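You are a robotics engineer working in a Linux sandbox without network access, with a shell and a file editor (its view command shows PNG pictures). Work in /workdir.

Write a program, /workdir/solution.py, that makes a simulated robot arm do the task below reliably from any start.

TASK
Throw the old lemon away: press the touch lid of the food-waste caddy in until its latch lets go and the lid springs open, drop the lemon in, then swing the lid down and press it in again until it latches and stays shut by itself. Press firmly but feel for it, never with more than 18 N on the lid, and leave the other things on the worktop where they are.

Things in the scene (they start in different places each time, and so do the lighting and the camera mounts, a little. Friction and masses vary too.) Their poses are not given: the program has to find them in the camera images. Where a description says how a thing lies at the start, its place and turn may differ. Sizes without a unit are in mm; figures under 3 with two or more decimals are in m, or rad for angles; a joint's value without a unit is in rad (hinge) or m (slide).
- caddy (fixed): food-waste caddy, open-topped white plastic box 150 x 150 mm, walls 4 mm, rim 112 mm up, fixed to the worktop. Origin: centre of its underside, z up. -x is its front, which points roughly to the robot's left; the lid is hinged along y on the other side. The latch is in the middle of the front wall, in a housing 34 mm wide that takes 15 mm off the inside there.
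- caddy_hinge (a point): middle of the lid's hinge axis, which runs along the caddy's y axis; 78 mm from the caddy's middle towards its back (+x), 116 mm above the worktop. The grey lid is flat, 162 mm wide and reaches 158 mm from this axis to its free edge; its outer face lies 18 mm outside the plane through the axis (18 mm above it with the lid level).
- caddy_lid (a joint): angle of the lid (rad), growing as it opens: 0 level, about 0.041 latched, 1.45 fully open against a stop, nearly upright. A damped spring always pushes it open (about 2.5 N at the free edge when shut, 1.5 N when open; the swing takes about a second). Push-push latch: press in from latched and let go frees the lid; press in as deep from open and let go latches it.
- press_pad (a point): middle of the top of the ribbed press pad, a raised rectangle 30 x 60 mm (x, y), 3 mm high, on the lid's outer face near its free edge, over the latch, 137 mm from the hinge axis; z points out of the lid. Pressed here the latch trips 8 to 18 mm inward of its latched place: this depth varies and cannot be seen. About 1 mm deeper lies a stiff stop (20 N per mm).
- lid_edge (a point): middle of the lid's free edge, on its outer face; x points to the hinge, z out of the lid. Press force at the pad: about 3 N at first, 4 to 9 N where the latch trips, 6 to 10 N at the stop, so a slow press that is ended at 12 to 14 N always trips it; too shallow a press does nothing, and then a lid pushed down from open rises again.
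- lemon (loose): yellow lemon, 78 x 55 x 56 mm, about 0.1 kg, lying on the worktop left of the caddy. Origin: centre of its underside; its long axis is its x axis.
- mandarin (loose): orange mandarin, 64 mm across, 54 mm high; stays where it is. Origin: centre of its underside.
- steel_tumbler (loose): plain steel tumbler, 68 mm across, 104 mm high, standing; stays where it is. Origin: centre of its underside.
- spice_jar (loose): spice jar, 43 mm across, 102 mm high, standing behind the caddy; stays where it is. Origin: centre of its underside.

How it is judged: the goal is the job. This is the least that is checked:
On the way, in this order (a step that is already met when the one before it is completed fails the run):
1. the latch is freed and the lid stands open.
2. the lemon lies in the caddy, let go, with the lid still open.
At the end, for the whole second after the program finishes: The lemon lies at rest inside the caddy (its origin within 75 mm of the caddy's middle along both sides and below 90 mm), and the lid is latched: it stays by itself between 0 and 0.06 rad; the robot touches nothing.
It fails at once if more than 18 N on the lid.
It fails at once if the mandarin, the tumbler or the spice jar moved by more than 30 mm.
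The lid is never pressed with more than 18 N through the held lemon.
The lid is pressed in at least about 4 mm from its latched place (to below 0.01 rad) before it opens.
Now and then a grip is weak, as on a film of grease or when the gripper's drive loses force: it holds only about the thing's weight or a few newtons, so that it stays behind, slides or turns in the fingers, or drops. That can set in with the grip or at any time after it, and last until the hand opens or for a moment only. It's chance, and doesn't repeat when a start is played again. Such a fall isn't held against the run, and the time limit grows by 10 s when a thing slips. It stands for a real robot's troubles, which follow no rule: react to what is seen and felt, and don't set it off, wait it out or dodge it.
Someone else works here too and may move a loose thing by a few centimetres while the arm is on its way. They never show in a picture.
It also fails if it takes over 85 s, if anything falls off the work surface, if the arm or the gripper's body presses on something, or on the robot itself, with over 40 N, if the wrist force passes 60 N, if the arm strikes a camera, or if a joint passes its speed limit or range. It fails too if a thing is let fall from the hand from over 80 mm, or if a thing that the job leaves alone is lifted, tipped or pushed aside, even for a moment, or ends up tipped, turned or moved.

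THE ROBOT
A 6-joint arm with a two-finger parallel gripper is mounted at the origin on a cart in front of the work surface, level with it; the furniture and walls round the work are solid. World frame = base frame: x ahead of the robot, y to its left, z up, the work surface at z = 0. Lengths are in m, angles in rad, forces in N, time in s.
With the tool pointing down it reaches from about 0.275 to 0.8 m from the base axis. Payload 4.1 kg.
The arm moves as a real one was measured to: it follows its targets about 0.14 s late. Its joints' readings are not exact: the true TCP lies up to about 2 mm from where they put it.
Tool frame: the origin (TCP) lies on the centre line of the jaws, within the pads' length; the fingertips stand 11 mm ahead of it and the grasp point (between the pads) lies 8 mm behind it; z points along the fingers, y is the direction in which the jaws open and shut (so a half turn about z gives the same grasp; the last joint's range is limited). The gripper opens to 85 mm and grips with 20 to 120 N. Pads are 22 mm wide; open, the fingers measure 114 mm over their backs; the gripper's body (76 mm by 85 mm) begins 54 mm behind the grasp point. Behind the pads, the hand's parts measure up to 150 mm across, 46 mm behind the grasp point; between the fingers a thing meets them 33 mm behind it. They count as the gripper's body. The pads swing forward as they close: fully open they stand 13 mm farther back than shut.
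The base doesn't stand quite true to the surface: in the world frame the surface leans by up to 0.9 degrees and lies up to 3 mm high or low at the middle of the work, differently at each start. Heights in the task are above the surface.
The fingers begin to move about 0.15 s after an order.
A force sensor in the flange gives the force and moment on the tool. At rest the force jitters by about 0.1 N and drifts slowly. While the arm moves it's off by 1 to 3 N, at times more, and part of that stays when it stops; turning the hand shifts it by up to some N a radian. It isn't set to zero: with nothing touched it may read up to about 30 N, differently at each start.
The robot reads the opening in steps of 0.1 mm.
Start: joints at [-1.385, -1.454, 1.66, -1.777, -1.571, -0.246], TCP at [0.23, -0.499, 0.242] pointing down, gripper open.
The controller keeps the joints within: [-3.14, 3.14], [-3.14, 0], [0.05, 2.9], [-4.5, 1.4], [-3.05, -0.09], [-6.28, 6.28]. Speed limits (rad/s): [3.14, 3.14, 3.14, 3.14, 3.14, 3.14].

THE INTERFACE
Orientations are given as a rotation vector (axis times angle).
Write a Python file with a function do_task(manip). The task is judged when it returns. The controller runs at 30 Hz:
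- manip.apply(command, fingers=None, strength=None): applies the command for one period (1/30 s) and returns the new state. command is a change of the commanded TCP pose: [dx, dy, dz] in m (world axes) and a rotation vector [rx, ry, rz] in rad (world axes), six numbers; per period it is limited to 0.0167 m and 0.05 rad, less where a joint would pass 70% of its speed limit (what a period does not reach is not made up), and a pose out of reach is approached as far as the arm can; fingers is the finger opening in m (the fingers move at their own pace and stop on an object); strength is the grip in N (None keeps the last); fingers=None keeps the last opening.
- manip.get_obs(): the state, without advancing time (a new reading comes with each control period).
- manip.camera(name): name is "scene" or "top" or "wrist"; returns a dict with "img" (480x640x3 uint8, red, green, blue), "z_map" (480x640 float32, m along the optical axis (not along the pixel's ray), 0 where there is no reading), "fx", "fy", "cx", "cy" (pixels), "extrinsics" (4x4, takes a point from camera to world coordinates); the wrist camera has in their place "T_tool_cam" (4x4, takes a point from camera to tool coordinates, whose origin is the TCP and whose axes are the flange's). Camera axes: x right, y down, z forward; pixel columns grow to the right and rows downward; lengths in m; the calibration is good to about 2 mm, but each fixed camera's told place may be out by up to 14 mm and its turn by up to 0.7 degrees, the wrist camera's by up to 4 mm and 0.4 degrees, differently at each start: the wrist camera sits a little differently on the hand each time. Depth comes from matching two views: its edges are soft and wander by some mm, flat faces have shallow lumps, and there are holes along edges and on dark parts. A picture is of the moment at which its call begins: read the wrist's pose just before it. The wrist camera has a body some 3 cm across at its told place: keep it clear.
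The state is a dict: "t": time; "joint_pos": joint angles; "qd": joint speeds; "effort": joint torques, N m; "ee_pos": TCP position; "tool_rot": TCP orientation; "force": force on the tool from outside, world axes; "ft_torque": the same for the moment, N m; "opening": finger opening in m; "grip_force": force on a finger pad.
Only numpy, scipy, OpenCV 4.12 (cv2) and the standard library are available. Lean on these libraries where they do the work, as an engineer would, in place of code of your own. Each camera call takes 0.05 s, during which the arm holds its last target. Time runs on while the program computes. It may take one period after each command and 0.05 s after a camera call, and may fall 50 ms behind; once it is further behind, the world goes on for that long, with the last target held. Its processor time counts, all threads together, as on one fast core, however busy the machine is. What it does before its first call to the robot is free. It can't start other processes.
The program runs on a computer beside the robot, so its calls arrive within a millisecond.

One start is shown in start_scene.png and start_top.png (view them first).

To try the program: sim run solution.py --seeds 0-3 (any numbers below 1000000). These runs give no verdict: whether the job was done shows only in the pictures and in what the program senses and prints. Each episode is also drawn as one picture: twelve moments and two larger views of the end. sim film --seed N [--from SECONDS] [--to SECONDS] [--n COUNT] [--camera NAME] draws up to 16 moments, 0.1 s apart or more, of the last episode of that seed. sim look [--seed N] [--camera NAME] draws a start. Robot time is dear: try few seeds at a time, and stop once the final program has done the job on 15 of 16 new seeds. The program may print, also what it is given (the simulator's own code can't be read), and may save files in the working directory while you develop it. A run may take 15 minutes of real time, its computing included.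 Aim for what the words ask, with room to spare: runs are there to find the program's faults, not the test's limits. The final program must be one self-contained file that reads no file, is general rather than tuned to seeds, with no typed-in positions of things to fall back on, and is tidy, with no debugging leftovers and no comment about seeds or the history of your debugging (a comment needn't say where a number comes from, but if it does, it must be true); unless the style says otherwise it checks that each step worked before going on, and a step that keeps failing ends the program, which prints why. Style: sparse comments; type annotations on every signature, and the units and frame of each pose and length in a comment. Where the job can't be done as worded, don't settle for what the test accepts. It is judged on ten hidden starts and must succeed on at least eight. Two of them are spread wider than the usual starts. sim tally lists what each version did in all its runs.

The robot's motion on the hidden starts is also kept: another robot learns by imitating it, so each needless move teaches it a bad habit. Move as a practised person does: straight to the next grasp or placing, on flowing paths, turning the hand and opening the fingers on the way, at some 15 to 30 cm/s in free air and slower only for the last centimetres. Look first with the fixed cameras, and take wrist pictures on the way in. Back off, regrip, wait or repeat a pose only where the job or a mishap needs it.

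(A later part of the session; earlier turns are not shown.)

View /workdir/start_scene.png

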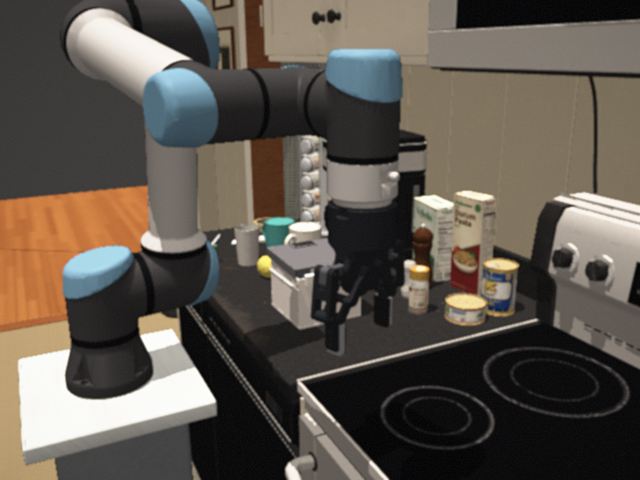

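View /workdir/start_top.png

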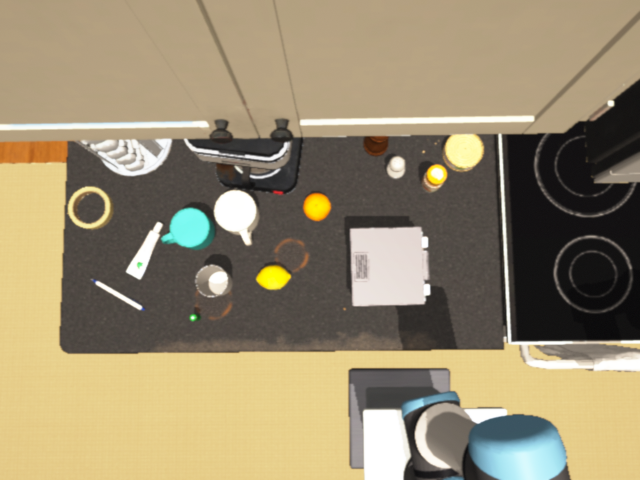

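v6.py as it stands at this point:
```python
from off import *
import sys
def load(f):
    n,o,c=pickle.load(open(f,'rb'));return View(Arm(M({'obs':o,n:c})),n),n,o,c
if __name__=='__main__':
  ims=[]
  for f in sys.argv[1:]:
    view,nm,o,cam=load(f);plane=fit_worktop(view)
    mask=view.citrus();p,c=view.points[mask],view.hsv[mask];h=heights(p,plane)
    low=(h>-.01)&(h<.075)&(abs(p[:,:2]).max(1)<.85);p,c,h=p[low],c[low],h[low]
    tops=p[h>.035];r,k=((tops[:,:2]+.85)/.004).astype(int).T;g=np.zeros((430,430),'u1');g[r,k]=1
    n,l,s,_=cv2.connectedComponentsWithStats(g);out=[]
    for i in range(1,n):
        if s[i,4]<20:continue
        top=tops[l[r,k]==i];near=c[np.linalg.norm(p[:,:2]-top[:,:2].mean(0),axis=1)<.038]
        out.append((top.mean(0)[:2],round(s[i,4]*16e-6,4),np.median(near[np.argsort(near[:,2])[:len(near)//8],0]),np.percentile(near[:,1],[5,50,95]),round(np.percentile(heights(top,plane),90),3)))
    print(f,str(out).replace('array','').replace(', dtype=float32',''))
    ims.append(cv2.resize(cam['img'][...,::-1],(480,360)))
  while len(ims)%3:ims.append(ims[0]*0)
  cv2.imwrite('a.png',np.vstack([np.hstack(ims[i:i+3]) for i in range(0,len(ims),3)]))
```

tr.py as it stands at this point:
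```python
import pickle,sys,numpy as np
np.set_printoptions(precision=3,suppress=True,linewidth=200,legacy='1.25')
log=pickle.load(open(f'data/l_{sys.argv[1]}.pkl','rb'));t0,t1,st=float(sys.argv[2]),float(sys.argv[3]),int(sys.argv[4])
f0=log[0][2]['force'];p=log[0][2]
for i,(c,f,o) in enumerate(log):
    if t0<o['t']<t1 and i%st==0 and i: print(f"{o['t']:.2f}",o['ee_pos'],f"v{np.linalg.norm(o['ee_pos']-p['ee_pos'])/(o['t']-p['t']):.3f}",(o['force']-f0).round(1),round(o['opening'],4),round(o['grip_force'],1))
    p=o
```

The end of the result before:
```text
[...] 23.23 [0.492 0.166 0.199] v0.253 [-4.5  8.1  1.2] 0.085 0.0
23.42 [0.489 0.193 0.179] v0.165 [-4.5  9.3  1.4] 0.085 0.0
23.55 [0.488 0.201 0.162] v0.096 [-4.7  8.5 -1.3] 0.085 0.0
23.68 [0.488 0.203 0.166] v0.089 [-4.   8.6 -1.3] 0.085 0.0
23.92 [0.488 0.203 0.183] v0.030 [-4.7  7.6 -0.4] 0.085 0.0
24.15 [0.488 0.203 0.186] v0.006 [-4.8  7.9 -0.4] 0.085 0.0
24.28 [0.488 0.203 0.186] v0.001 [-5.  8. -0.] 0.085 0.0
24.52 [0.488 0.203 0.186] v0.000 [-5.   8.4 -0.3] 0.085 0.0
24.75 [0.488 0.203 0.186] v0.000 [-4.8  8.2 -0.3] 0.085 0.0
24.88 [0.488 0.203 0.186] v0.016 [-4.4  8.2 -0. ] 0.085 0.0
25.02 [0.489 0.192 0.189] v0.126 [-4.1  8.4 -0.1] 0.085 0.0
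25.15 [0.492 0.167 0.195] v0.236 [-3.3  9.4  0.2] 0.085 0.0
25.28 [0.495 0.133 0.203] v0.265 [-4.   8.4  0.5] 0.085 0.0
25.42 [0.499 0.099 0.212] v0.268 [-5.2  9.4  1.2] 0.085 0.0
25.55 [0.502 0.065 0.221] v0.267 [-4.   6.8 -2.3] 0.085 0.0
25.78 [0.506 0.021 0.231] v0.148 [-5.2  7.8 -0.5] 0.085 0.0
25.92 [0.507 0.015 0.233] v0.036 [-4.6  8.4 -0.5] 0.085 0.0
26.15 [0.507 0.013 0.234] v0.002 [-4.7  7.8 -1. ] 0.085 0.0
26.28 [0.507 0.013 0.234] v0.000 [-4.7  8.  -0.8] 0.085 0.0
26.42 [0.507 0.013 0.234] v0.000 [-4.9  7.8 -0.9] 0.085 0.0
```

```bash
cd /workdir; python3 v6.py data/p_407016_0[2345].pkl data/p_{378996,400012}_02.pkl; cat > v7.py <<'E'
from v6 import *
ims=[]
for k in sys.argv[1:]:
  v=load(f'data/p_{k}_00.pkl')[0];p=fit_worktop(v);c=find_caddy(v,p);L=find_lemon(v,p);print(k,'top',p)
  for f in sorted(glob.glob(f'data/p_{k}_0*'))[2:9]:
    v,n,o,_=load(f)
    if n!='wrist':continue
    p=fit_worktop(v);l=c.local(v.points[v.valid]);m=(abs(l[:,:2]).max(1)<.045)&(l[:,2]>.11)
    print(f[-6:],p,on_plane(c.origin[:2],p)[2].round(4),on_plane(L.centre[:2],p)[2].round(4),m.sum()>500 and (np.median(l[m,2]+l[m,0]*.041)+c.origin[2]-.1372).round(4))
    if f[-5] in'234':
      h=cv2.applyColorMap(np.clip((v.points[...,2]+.02)/.04*255,0,255).astype('u1'),cv2.COLORMAP_TURBO);h[~v.valid]=0;ims.append(cv2.resize(h,(480,360)))
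cv2.imwrite('a.png',np.vstack([cv2.imread('a.png')]+[np.hstack(ims[i:i+3]) for i in range(0,6,3)]))
E
python3 v7.py 407016 400012 378996
```

View /workdir/a.png

```text
data/p_407016_02.pkl [(([0.646, 0.003]), 0.0005, 14.0, ([ 58.,  67., 120.]), 0.072), (([ 0.73 , -0.082]), 0.0056, 23.0, ([80., 84., 90.]), 0.037), (([0.738, 0.109]), 0.0006, 11.0, ([107., 129., 145.]), 0.058), (([ 0.792, -0.082]), 0.0005, 13.0, ([ 63.  , 103.  , 136.95]), 0.071)]
data/p_407016_03.pkl [(([0.492, 0.186]), 0.0009, 14.0, ([ 62.,  93., 154.]), 0.051), (([0.657, 0.014]), 0.0004, 16.0, ([ 59. ,  95. , 124.2]), 0.074), (([ 0.76, -0.08]), 0.0039, 14.0, ([ 66.  ,  77.  , 136.95]), 0.064), (([0.737, 0.111]), 0.0007, 11.0, ([105., 128., 140.]), 0.061)]
data/p_407016_04.pkl [(([0.486, 0.209]), 0.0029, 16.0, ([ 63., 147., 160.]), 0.054), (([0.58 , 0.259]), 0.003, 8.0, ([ 78., 137., 172.]), 0.052), (([0.742, 0.123]), 0.0011, 11.0, ([111.6, 128. , 138. ]), 0.071), (([0.823, 0.033]), 0.0004, 10.5, ([ 57. ,  87. , 128.8]), 0.072)]
data/p_407016_05.pkl [(([0.486, 0.212]), 0.0029, 17.0, ([ 75., 108., 159.]), 0.054), (([0.58, 0.26]), 0.003, 9.0, ([ 78., 136., 172.]), 0.052), (([0.744, 0.129]), 0.0008, 11.0, ([126., 137., 146.]), 0.071)]
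data/p_378996_02.pkl [(([ 0.723, -0.072]), 0.0065, 19.0, ([ 69.,  84., 104.]), 0.06)]
data/p_400012_02.pkl [(([ 0.65 , -0.014]), 0.0004, 13.0, ([ 56.5,  92. , 125. ]), 0.073), (([ 0.737, -0.08 ]), 0.0058, 22.0, ([72. , 81. , 92.4]), 0.037)]
407016 top [-0.01   0.004 -0.004]
02.pkl [-0.009 -0.014  0.008] 0.0034 0.0006 0.0033
03.pkl [-0.01  -0.009  0.008] 0.0034 0.0017 False
04.pkl [-0.009 -0.007  0.008] 0.0037 0.0025 False
05.pkl [-0.009 -0.007  0.008] 0.0038 0.0026 False
07.pkl [-0.009 -0.007  0.008] 0.0039 0.0026 False
400012 top [-0.002  0.005  0.006]
02.pkl [-0.004 -0.009  0.005] 0.0034 0.0017 0.0023
03.pkl [-0.004 -0.01   0.006] 0.0043 0.0024 False
04.pkl [-0.     0.007  0.002] 0.0021 0.0037 False
05.pkl [0.    0.009 0.002] 0.0017 0.0036 False
07.pkl [-0.004 -0.011  0.005] 0.0038 0.0017 False
08.pkl [-0.004 -0.01   0.006] 0.004 0.0021 0.0026
378996 top [0.007 0.01  0.004]
02.pkl [ 0.008 -0.009 -0.006] -0.0016 -0.0041 -0.0023
03.pkl [ 0.008 -0.008 -0.005] -0.0011 -0.0033 False
04.pkl [ 0.01   0.01  -0.008] -0.0034 0.0003 False
05.pkl [ 0.009  0.01  -0.008] -0.0036 0.0002 False
07.pkl [ 0.008 -0.01  -0.006] -0.0016 -0.0043 False
08.pkl [ 0.008 -0.008 -0.006] -0.0014 -0.0037 -0.0021
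```

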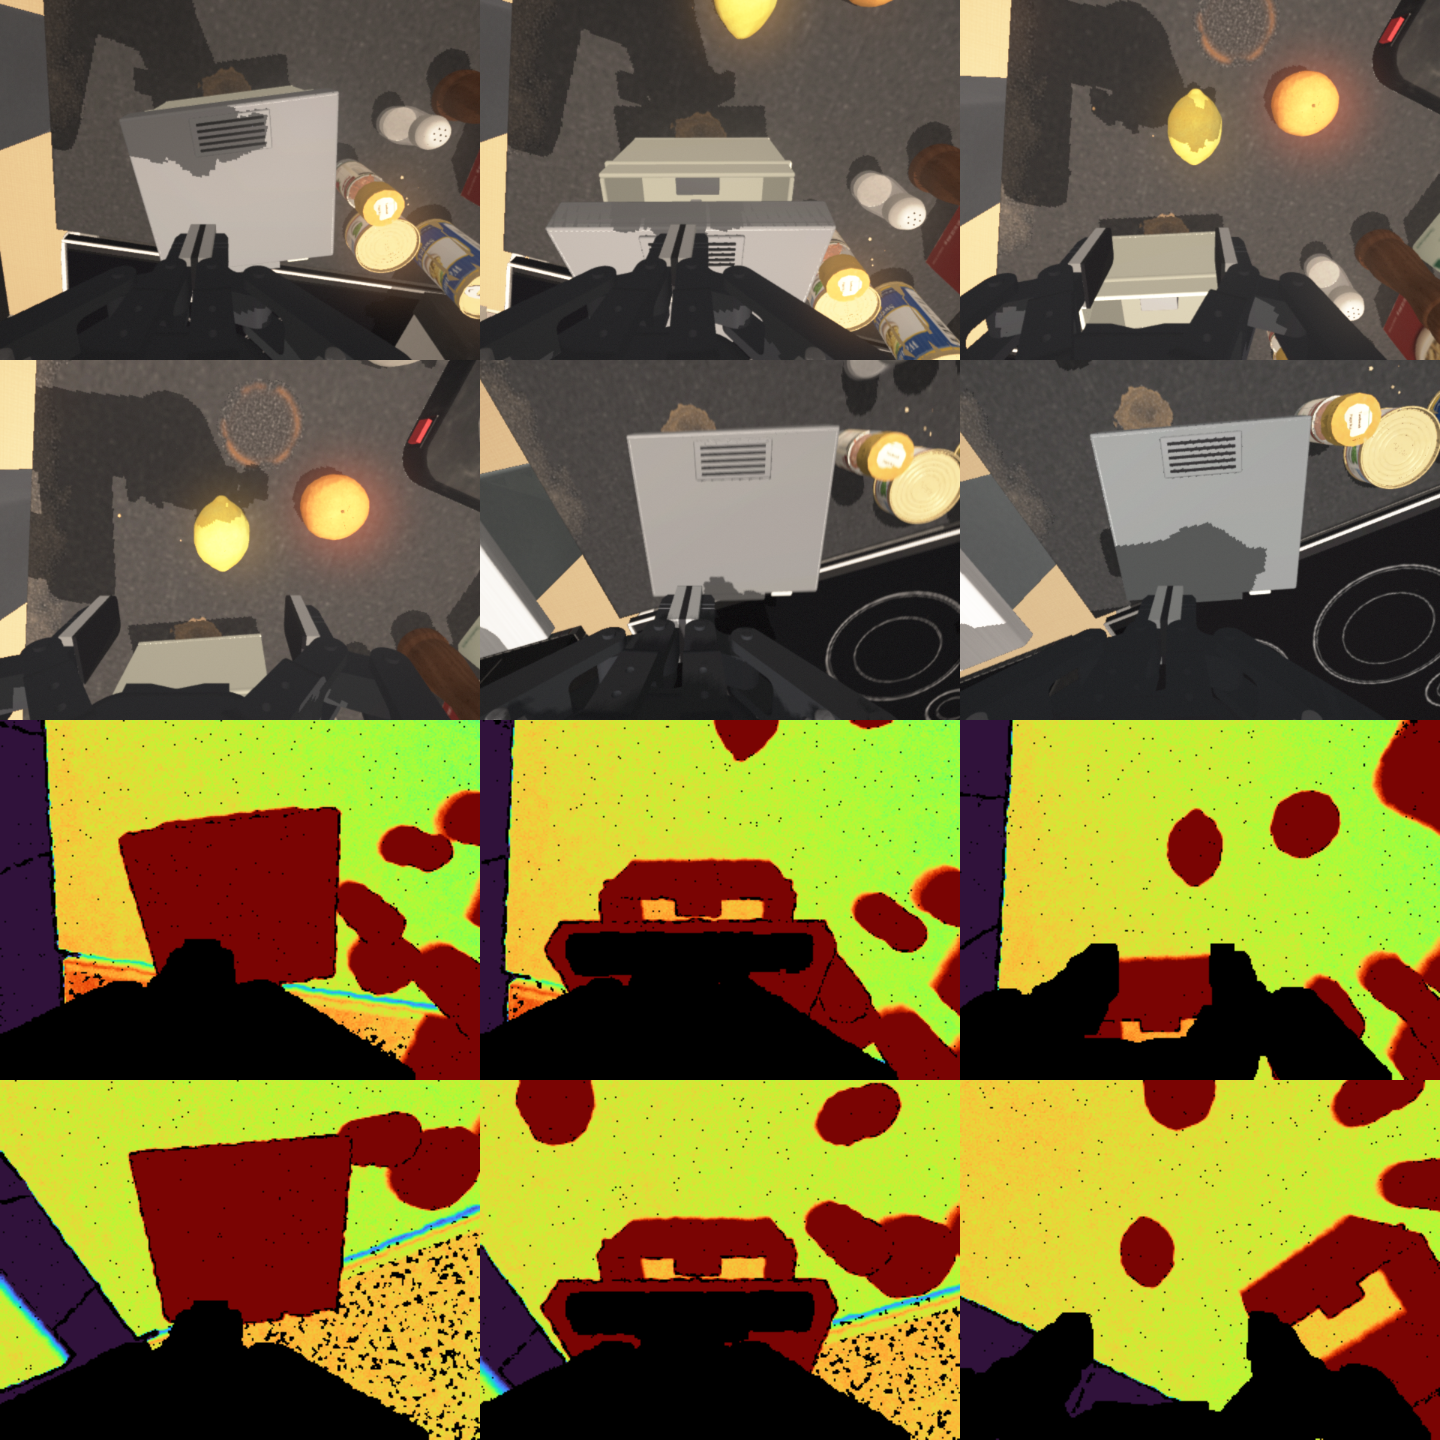

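```bash
cd /workdir; cat > v8.py <<'E'
from v6 import *
def st(tag,view):
    plane=fit_worktop(view)
    mask=view.citrus();p,c=view.points[mask],view.hsv[mask];h=heights(p,plane)
    low=(h>.02)&(h<.075)&(abs(p[:,:2]).max(1)<.85);p,c,h=p[low],c[low],h[low]
    tops=p[h>.035];r,k=((tops[:,:2]+.85)/.004).astype(int).T;g=np.zeros((430,430),'u1');g[r,k]=1
    n,l,s,_=cv2.connectedComponentsWithStats(g);out=[]
    for i in range(1,n):
        if not .0011<s[i,4]*16e-6<.0045:continue
        top=tops[l[r,k]==i];near=c[np.linalg.norm(p[:,:2]-top[:,:2].mean(0),axis=1)<.04]
        mid=top.mean(0)[:2];d=np.linalg.norm(top[:,:2]-mid,axis=1)
        out.append(f"{mid} hue{np.percentile(near[:,0],[5,10,20])} s{np.median(near[:,1]):.0f} h{np.median(heights(top,plane)[np.argsort(d)[:len(d)//5]]):.3f}")
    if out:print(tag,' | '.join(out))
for f in sorted(glob.glob('data/s_*')): st(f[7:13],View(Arm(M(pickle.load(open(f,'rb')))),'top'))
for f in sorted(glob.glob('data/p_*_0*')):
    v,n,*_=load(f)
    if n=='wrist':st(f[7:16],v)
log,pics=pickle.load(open('data/exp3.pkl','rb'));st('exp',View(Arm(M({'obs':pics[4][0],'wrist':pics[4][1]})),'wrist'))
E
python3 v8.py; python3 tr.py 400012 9 22 3
```

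```text
358629 [0.43  0.246] hue[23. 24. 25.] s247 h0.058 | [0.6  0.24] hue[14. 16. 18.] s255 h0.050
370687 [0.524 0.157] hue[24. 25. 28.] s255 h0.054 | [0.62  0.278] hue[15. 17. 21.] s255 h0.051
375735 [0.36  0.329] hue[25. 26. 27.] s250 h0.056 | [0.6   0.281] hue[16. 18. 20.] s255 h0.050
376465 [0.361 0.232] hue[23.  24.7 27. ] s255 h0.053 | [0.615 0.243] hue[14. 15. 19.] s255 h0.047
378943 [0.451 0.222] hue[24. 25. 27.] s255 h0.050 | [0.61  0.229] hue[17. 19. 21.] s255 h0.050
378996 [0.57  0.315] hue[23. 23. 24.] s255 h0.053 | [0.607 0.233] hue[16. 17. 19.] s255 h0.051
387434 [0.447 0.295] hue[24. 25. 27.] s255 h0.055 | [0.625 0.271] hue[16. 17. 20.] s255 h0.045
389946 [0.389 0.305] hue[25.05 26.   28.  ] s242 h0.049 | [0.589 0.25 ] hue[14. 15. 18.] s249 h0.050
398202 [0.427 0.382] hue[23. 24. 27.] s243 h0.052 | [0.621 0.292] hue[15.  18.  20.4] s255 h0.050
400012 [0.464 0.174] hue[25. 27. 28.] s255 h0.049 | [0.616 0.223] hue[15. 16. 19.] s255 h0.053
405710 [0.427 0.404] hue[24. 26. 28.] s255 h0.052 | [0.583 0.221] hue[15. 16. 19.] s255 h0.051
407016 [0.477 0.227] hue[25. 26. 28.] s255 h0.052 | [0.574 0.28 ] hue[16. 17. 20.] s255 h0.054
378996_04 [0.579 0.306] hue[22. 22. 22.] s158 h0.054 | [0.601 0.23 ] hue[13. 13. 13.] s179 h0.052 | [0.705 0.465] hue[10. 11. 11.] s116 h0.041
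378996_05 [0.578 0.307] hue[22. 22. 22.] s159 h0.054 | [0.594 0.238] hue[13. 13. 13.] s182 h0.045 | [0.706 0.468] hue[10. 10. 11.] s125 h0.041
378996_07 [ 0.545 -0.047] hue[22. 22. 23.] s156 h0.056 | [ 0.717 -0.091] hue[18. 18. 19.] s105 h0.036
400012_03 [0.465 0.16 ] hue[23. 24. 25.] s137 h0.054
400012_04 [0.465 0.17 ] hue[23. 23. 24.] s138 h0.054 | [0.599 0.213] hue[14.  14.5 15. ] s163 h0.051
400012_05 [0.466 0.172] hue[23. 23. 24.] s136 h0.054
400012_07 [ 0.528 -0.043] hue[22. 23. 23.] s158 h0.059 | [ 0.722 -0.084] hue[19. 19. 19.] s99 h0.036
407016_03 [ 0.76 -0.08] hue[15. 17. 18.] s75 h0.036
407016_04 [0.486 0.209] hue[21. 22. 22.] s151 h0.054 | [0.58  0.259] hue[13. 14. 16.] s142 h0.052
407016_05 [0.486 0.212] hue[22. 22. 23.] s121 h0.054 | [0.58 0.26] hue[13. 14. 16.] s141 h0.052
407016_07 [0.486 0.211] hue[22. 22. 24.] s121 h0.054 | [0.581 0.261] hue[13. 14. 16.] s141 h0.052
407016_09 [0.486 0.211] hue[21.15 22.   23.  ] s121 h0.054 | [0.581 0.26 ] hue[13. 14. 16.] s141 h0.052
exp [0.602 0.288] hue[15.  17.7 21. ] s129 h0.052
9.08 [0.461 0.167 0.147] v0.205 [-10.   -5.7   0.8] 0.085 0.0
9.18 [0.46  0.168 0.127] v0.190 [-8.1 -6.   0.2] 0.085 0.0
9.33 [0.46  0.169 0.101] v0.168 [-7.2 -5.4 -2.6] 0.085 0.0
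9.43 [0.46  0.169 0.089] v0.133 [-8.5 -4.8  1.3] 0.085 0.0
9.53 [0.46  0.169 0.074] v0.151 [-7.3 -5.6 -0.8] 0.085 0.0
9.63 [0.46  0.169 0.06 ] v0.132 [-7.  -6.1 -0.2] 0.085 0.0
9.73 [0.46  0.169 0.048] v0.114 [-7.8 -5.6 -0.6] 0.085 0.0
9.83 [0.46  0.169 0.037] v0.105 [-7.7 -5.   0.1] 0.085 0.0
9.93 [0.46  0.169 0.028] v0.083 [-9.2 -5.3 -0.9] 0.085 0.0
10.03 [0.46  0.169 0.023] v0.041 [-8.5 -4.2 -1.8] 0.085 0.0
10.13 [0.46  0.169 0.02 ] v0.013 [-7.2 -4.8 -0.6] 0.0795 0.0
10.23 [0.46  0.169 0.02 ] v0.003 [-7.8 -5.2 -0.1] 0.0658 0.0
10.33 [0.46  0.169 0.02 ] v0.012 [-15.8  -8.3  19.6] 0.0529 43.8
10.48 [0.46  0.169 0.02 ] v0.000 [-13.5  -7.7  13.5] 0.0528 44.4
10.58 [0.46  0.169 0.02 ] v0.004 [-9.1 -6.4  2.8] 0.0526 46.4
10.68 [0.459 0.169 0.024] v0.056 [-7.1 -5.7 -2.1] 0.0526 47.2
10.78 [0.459 0.169 0.036] v0.158 [-9.5 -6.6 -3. ] 0.0526 47.3
10.88 [0.46  0.169 0.057] v0.233 [-7.7 -5.9 -1.6] 0.0526 47.3
10.98 [0.46  0.169 0.082] v0.259 [-7.6 -6.3 -2.5] 0.0526 47.3
11.08 [0.46  0.169 0.109] v0.263 [-8.2 -6.5 -3.8] 0.0526 47.3
11.18 [0.461 0.166 0.134] v0.258 [-9.5 -4.  -3.5] 0.0526 47.2
11.28 [0.464 0.157 0.157] v0.244 [-9.3 -4.7 -1. ] 0.0526 47.2
11.38 [0.469 0.141 0.174] v0.239 [-9.  -5.7 -0.9] 0.0526 47.3
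11.48 [0.475 0.119 0.183] v0.249 [-8.5 -6.3 -3. ] 0.0526 47.3
11.58 [0.483 0.095 0.186] v0.260 [-9.  -6.4 -2. ] 0.0526 47.3
11.68 [0.49  0.07  0.187] v0.264 [-7.8 -9.5  0.8] 0.0526 47.3
11.78 [0.498 0.044 0.187] v0.266 [ -6.6 -10.1  -1. ] 0.0526 47.3
11.88 [0.505 0.019 0.186] v0.263 [ -8.1 -11.   -1.8] 0.0526 47.3
11.98 [ 0.512 -0.005  0.18 ] v0.247 [ -6.2 -10.8   0.3] 0.0526 47.3
12.08 [ 0.517 -0.023  0.167] v0.227 [ -5.9 -10.4  -0.2] 0.0526 47.3
12.18 [ 0.518 -0.034  0.148] v0.216 [ -5.9 -10.6  -0.7] 0.0526 47.3
12.28 [ 0.518 -0.038  0.129] v0.183 [ -6.7 -10.2  -1.9] 0.0526 47.3
12.38 [ 0.518 -0.041  0.113] v0.152 [-7.9 -9.9 -1.8] 0.0526 47.3
12.48 [ 0.517 -0.043  0.099] v0.141 [-6.6 -9.  -0.2] 0.0526 47.3
12.58 [ 0.517 -0.044  0.086] v0.122 [-6.3 -9.4 -1.8] 0.0526 47.3
12.68 [ 0.516 -0.045  0.077] v0.074 [ -7.4 -10.9  -2. ] 0.0526 47.3
12.78 [ 0.516 -0.046  0.073] v0.028 [-6.8 -9.4 -1.1] 0.0526 47.3
12.88 [ 0.516 -0.046  0.072] v0.005 [-6.6 -9.9  0.9] 0.0632 0.0
12.98 [ 0.516 -0.046  0.072] v0.001 [ -6.6 -10.3   0.7] 0.0648 0.0
13.08 [ 0.516 -0.045  0.073] v0.026 [-5.8 -9.9  0.5] 0.0648 0.0
13.18 [ 0.516 -0.045  0.08 ] v0.099 [-7.1 -9.8 -0.5] 0.0648 0.0
13.28 [ 0.517 -0.043  0.095] v0.173 [ -7.3 -10.7  -1.7] 0.0648 0.0
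13.38 [ 0.518 -0.041  0.115] v0.205 [ -6.5 -10.3  -1.2] 0.0648 0.0
13.48 [ 0.519 -0.039  0.136] v0.212 [-8.4 -9.1 -0. ] 0.0648 0.0
13.58 [ 0.52  -0.036  0.157] v0.214 [ -6.5 -10.5  -0.2] 0.0648 0.0
13.73 [ 0.521 -0.033  0.183] v0.143 [-7.1 -9.8 -0.5] 0.0648 0.0
13.83 [ 0.521 -0.031  0.2  ] v0.193 [ -8.4 -11.4  -0.3] 0.059 0.0
13.93 [ 0.522 -0.03   0.221] v0.210 [ -8.4 -10.9  -0.3] 0.0441 0.0
14.03 [ 0.522 -0.03   0.242] v0.215 [-7.9 -9.   0.5] 0.029 0.0
14.13 [ 0.521 -0.032  0.264] v0.213 [-7.3 -9.4 -0.4] 0.0139 0.0
14.23 [ 0.519 -0.038  0.283] v0.205 [-7.6 -9.3 -0.1] 0.0005 0.0
14.33 [ 0.515 -0.049  0.299] v0.196 [-6.6 -9.4  1.2] 0.0 0.0
14.43 [ 0.51  -0.065  0.309] v0.200 [-6.8 -9.3 -1.5] 0.0 0.0
14.53 [ 0.503 -0.083  0.314] v0.208 [-6.4 -9.3  0.6] 0.0 0.0
14.63 [ 0.496 -0.103  0.315] v0.214 [ -6.6 -10.5  -1. ] 0.0 0.0
14.73 [ 0.489 -0.123  0.314] v0.212 [ -7.2 -10.7   0.4] 0.0 0.0
14.83 [ 0.482 -0.141  0.309] v0.191 [ -8.3 -10.7  -0.3] 0.0 0.0
14.93 [ 0.478 -0.153  0.297] v0.168 [ -7.2 -11.1  -0.4] 0.0 0.0
15.03 [ 0.476 -0.156  0.282] v0.142 [ -7.6 -11.8  -0.9] 0.0 0.0
15.13 [ 0.477 -0.153  0.272] v0.087 [ -9.  -10.3  -1.5] 0.0 0.0
15.23 [ 0.479 -0.148  0.269] v0.068 [ -6.2 -10.4  -1.3] 0.0 0.0
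15.33 [ 0.482 -0.141  0.269] v0.073 [-7.6 -9.9 -1.6] 0.0 0.0
15.43 [ 0.484 -0.134  0.269] v0.076 [ -6.6 -10.9  -1. ] 0.0 0.0
15.53 [ 0.487 -0.126  0.269] v0.088 [ -9.3 -13.    2.2] 0.0 1.3
15.63 [ 0.491 -0.116  0.268] v0.117 [ -7.6 -12.7   3. ] 0.0 1.5
15.73 [ 0.495 -0.104  0.266] v0.136 [ -6.5 -12.1   4.3] -0.0 1.5
15.83 [ 0.5   -0.091  0.262] v0.143 [ -7.5 -11.3   4.5] -0.0 1.6
15.93 [ 0.504 -0.079  0.257] v0.145 [ -7.2 -10.7   3.6] -0.0 1.6
16.03 [ 0.509 -0.066  0.251] v0.145 [ -6.1 -11.1   5. ] -0.0 1.6
16.13 [ 0.513 -0.055  0.243] v0.145 [ -7.  -10.3   4. ] -0.0 1.6
16.23 [ 0.517 -0.044  0.234] v0.145 [ -7.2 -10.    4.7] -0.0 1.6
16.33 [ 0.52  -0.034  0.224] v0.145 [-6.9 -9.2  5.6] -0.0 1.7
16.43 [ 0.523 -0.026  0.213] v0.144 [ -7.7 -10.6   5.7] -0.0 1.7
16.53 [ 0.526 -0.018  0.201] v0.141 [-6.9 -7.2  5.8] -0.0 1.8
16.63 [ 0.528 -0.012  0.19 ] v0.128 [-6.  -6.9  4.2] -0.0 1.7
16.73 [ 0.53  -0.008  0.179] v0.104 [-5.4 -6.6  4.5] -0.0 1.6
16.83 [ 0.531 -0.005  0.172] v0.059 [-4.8 -7.7  3.4] -0.0 1.4
16.93 [ 0.531 -0.004  0.169] v0.027 [-4.4 -9.6  2.9] 0.0 1.3
17.03 [ 0.531 -0.004  0.167] v0.020 [-5.6 -8.7  4.5] -0.0 1.3
17.13 [ 0.531 -0.003  0.165] v0.019 [-5.5 -7.8  4.5] -0.0 1.3
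17.23 [ 0.532 -0.003  0.163] v0.018 [-5.5 -8.5  3.6] -0.0 1.3
17.33 [ 0.532 -0.002  0.161] v0.018 [-5.5 -7.8  3.4] -0.0 1.6
17.43 [ 0.532 -0.002  0.16 ] v0.018 [-5.7 -8.   3.3] -0.0 1.6
17.53 [ 0.532 -0.002  0.158] v0.017 [-5.6 -7.8  2.1] -0.0 1.6
17.63 [ 0.532 -0.001  0.156] v0.014 [-5.9 -6.7  2.1] -0.0 1.6
17.73 [ 0.532 -0.001  0.155] v0.010 [-6.3 -6.9  2.7] -0.0 1.5
17.83 [ 0.532 -0.001  0.154] v0.008 [-6.2 -6.3  3.1] -0.0 1.4
17.93 [ 0.532 -0.001  0.154] v0.006 [-5.6 -6.6  3.5] -0.0 1.4
18.03 [ 0.532 -0.001  0.153] v0.005 [-5.3 -7.   3.8] -0.0 1.4
18.13 [ 0.532 -0.001  0.153] v0.005 [-5.4 -6.6  3.8] -0.0 1.5
18.23 [ 0.532 -0.001  0.152] v0.005 [-5.7 -7.4  3.5] -0.0 1.6
18.33 [ 0.532 -0.001  0.152] v0.005 [-5.1 -7.5  3.6] -0.0 1.6
18.43 [ 0.532 -0.001  0.151] v0.005 [-5.8 -7.3  4.2] -0.0 1.7
18.53 [ 0.532 -0.     0.151] v0.005 [-5.3 -7.   4.8] -0.0 1.8
18.63 [ 0.532 -0.     0.15 ] v0.005 [-5.5 -6.6  3.8] -0.0 1.8
18.73 [ 0.532 -0.     0.15 ] v0.005 [-5.8 -6.1  4.5] -0.0 2.0
18.83 [ 0.532 -0.     0.149] v0.005 [-6.  -5.8  4.5] -0.0 2.0
18.93 [ 0.532 -0.     0.149] v0.005 [-5.2 -6.5  4.3] -0.0 2.1
19.03 [ 0.532 -0.     0.148] v0.005 [-5.4 -6.6  4.6] -0.0 2.2
19.13 [ 0.533 -0.     0.148] v0.005 [-5.1 -6.3  4.9] -0.0 2.3
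19.23 [0.533 0.    0.147] v0.005 [-5.7 -5.2  5.4] -0.0 2.4
19.33 [0.533 0.    0.147] v0.005 [-6.2 -5.7  4.4] -0.0 2.5
19.43 [0.533 0.    0.146] v0.005 [-5.9 -5.3  5.2] -0.0 2.5
19.53 [0.533 0.    0.146] v0.005 [-5.6 -5.2  5.4] -0.0 2.6
19.63 [0.533 0.    0.145] v0.005 [-5.3 -4.3  5.9] -0.0 2.7
19.73 [0.533 0.    0.145] v0.005 [-5.5 -4.7  6.6] -0.0 2.8
19.83 [0.533 0.    0.144] v0.005 [-5.9 -4.7  6.3] -0.0 3.0
19.93 [0.533 0.    0.144] v0.005 [-5.9 -4.4  6.3] -0.0 3.0
20.03 [0.533 0.    0.143] v0.005 [-5.8 -4.4  6.8] -0.0 3.1
20.13 [0.533 0.001 0.143] v0.005 [-6.  -4.   7.1] -0.0 3.2
20.23 [0.533 0.001 0.142] v0.004 [-6.1 -4.3  6.6] -0.0 3.3
20.33 [0.533 0.001 0.142] v0.005 [-5.9 -4.2  7. ] -0.0 3.4
20.43 [0.533 0.001 0.141] v0.005 [-5.8 -4.5  7.8] -0.0 3.8
20.53 [0.533 0.001 0.141] v0.004 [-6.2 -4.1  9.4] -0.0 4.7
20.63 [0.533 0.001 0.141] v0.004 [-7.  -3.9 10.8] -0.0 5.6
20.73 [0.533 0.001 0.14 ] v0.003 [-8.  -3.  12.7] -0.0 6.4
20.83 [0.533 0.001 0.14 ] v0.001 [-8.2 -3.5 13.5] -0.0 6.5
20.93 [0.533 0.001 0.14 ] v0.005 [-6.6 -4.4  6.1] -0.0 3.3
21.03 [0.533 0.001 0.141] v0.009 [-5.6 -4.2  5.8] -0.0 3.1
21.13 [0.533 0.    0.144] v0.039 [-4.5 -4.1  4.5] -0.0 2.6
21.23 [ 0.532 -0.001  0.15 ] v0.080 [-4.3 -8.7  1.8] -0.0 1.1
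21.33 [ 0.531 -0.003  0.16 ] v0.105 [-5.9 -9.9  0.3] 0.0 0.0
21.43 [ 0.531 -0.005  0.171] v0.110 [-7.2 -9.  -0.3] 0.0 0.0
21.53 [ 0.53  -0.008  0.18 ] v0.089 [-8.1 -9.7  0.5] 0.0 0.0
21.68 [ 0.529 -0.011  0.187] v0.036 [-6.7 -9.5 -0.3] 0.0 0.0
21.78 [ 0.529 -0.011  0.188] v0.007 [-6.2 -9.2  0.1] 0.0 0.0
21.88 [ 0.528 -0.011  0.188] v0.001 [-6.6 -9.6  0.6] 0.0 0.0
21.98 [ 0.528 -0.011  0.188] v0.000 [-6.7 -9.5  0.3] 0.0 0.0
```

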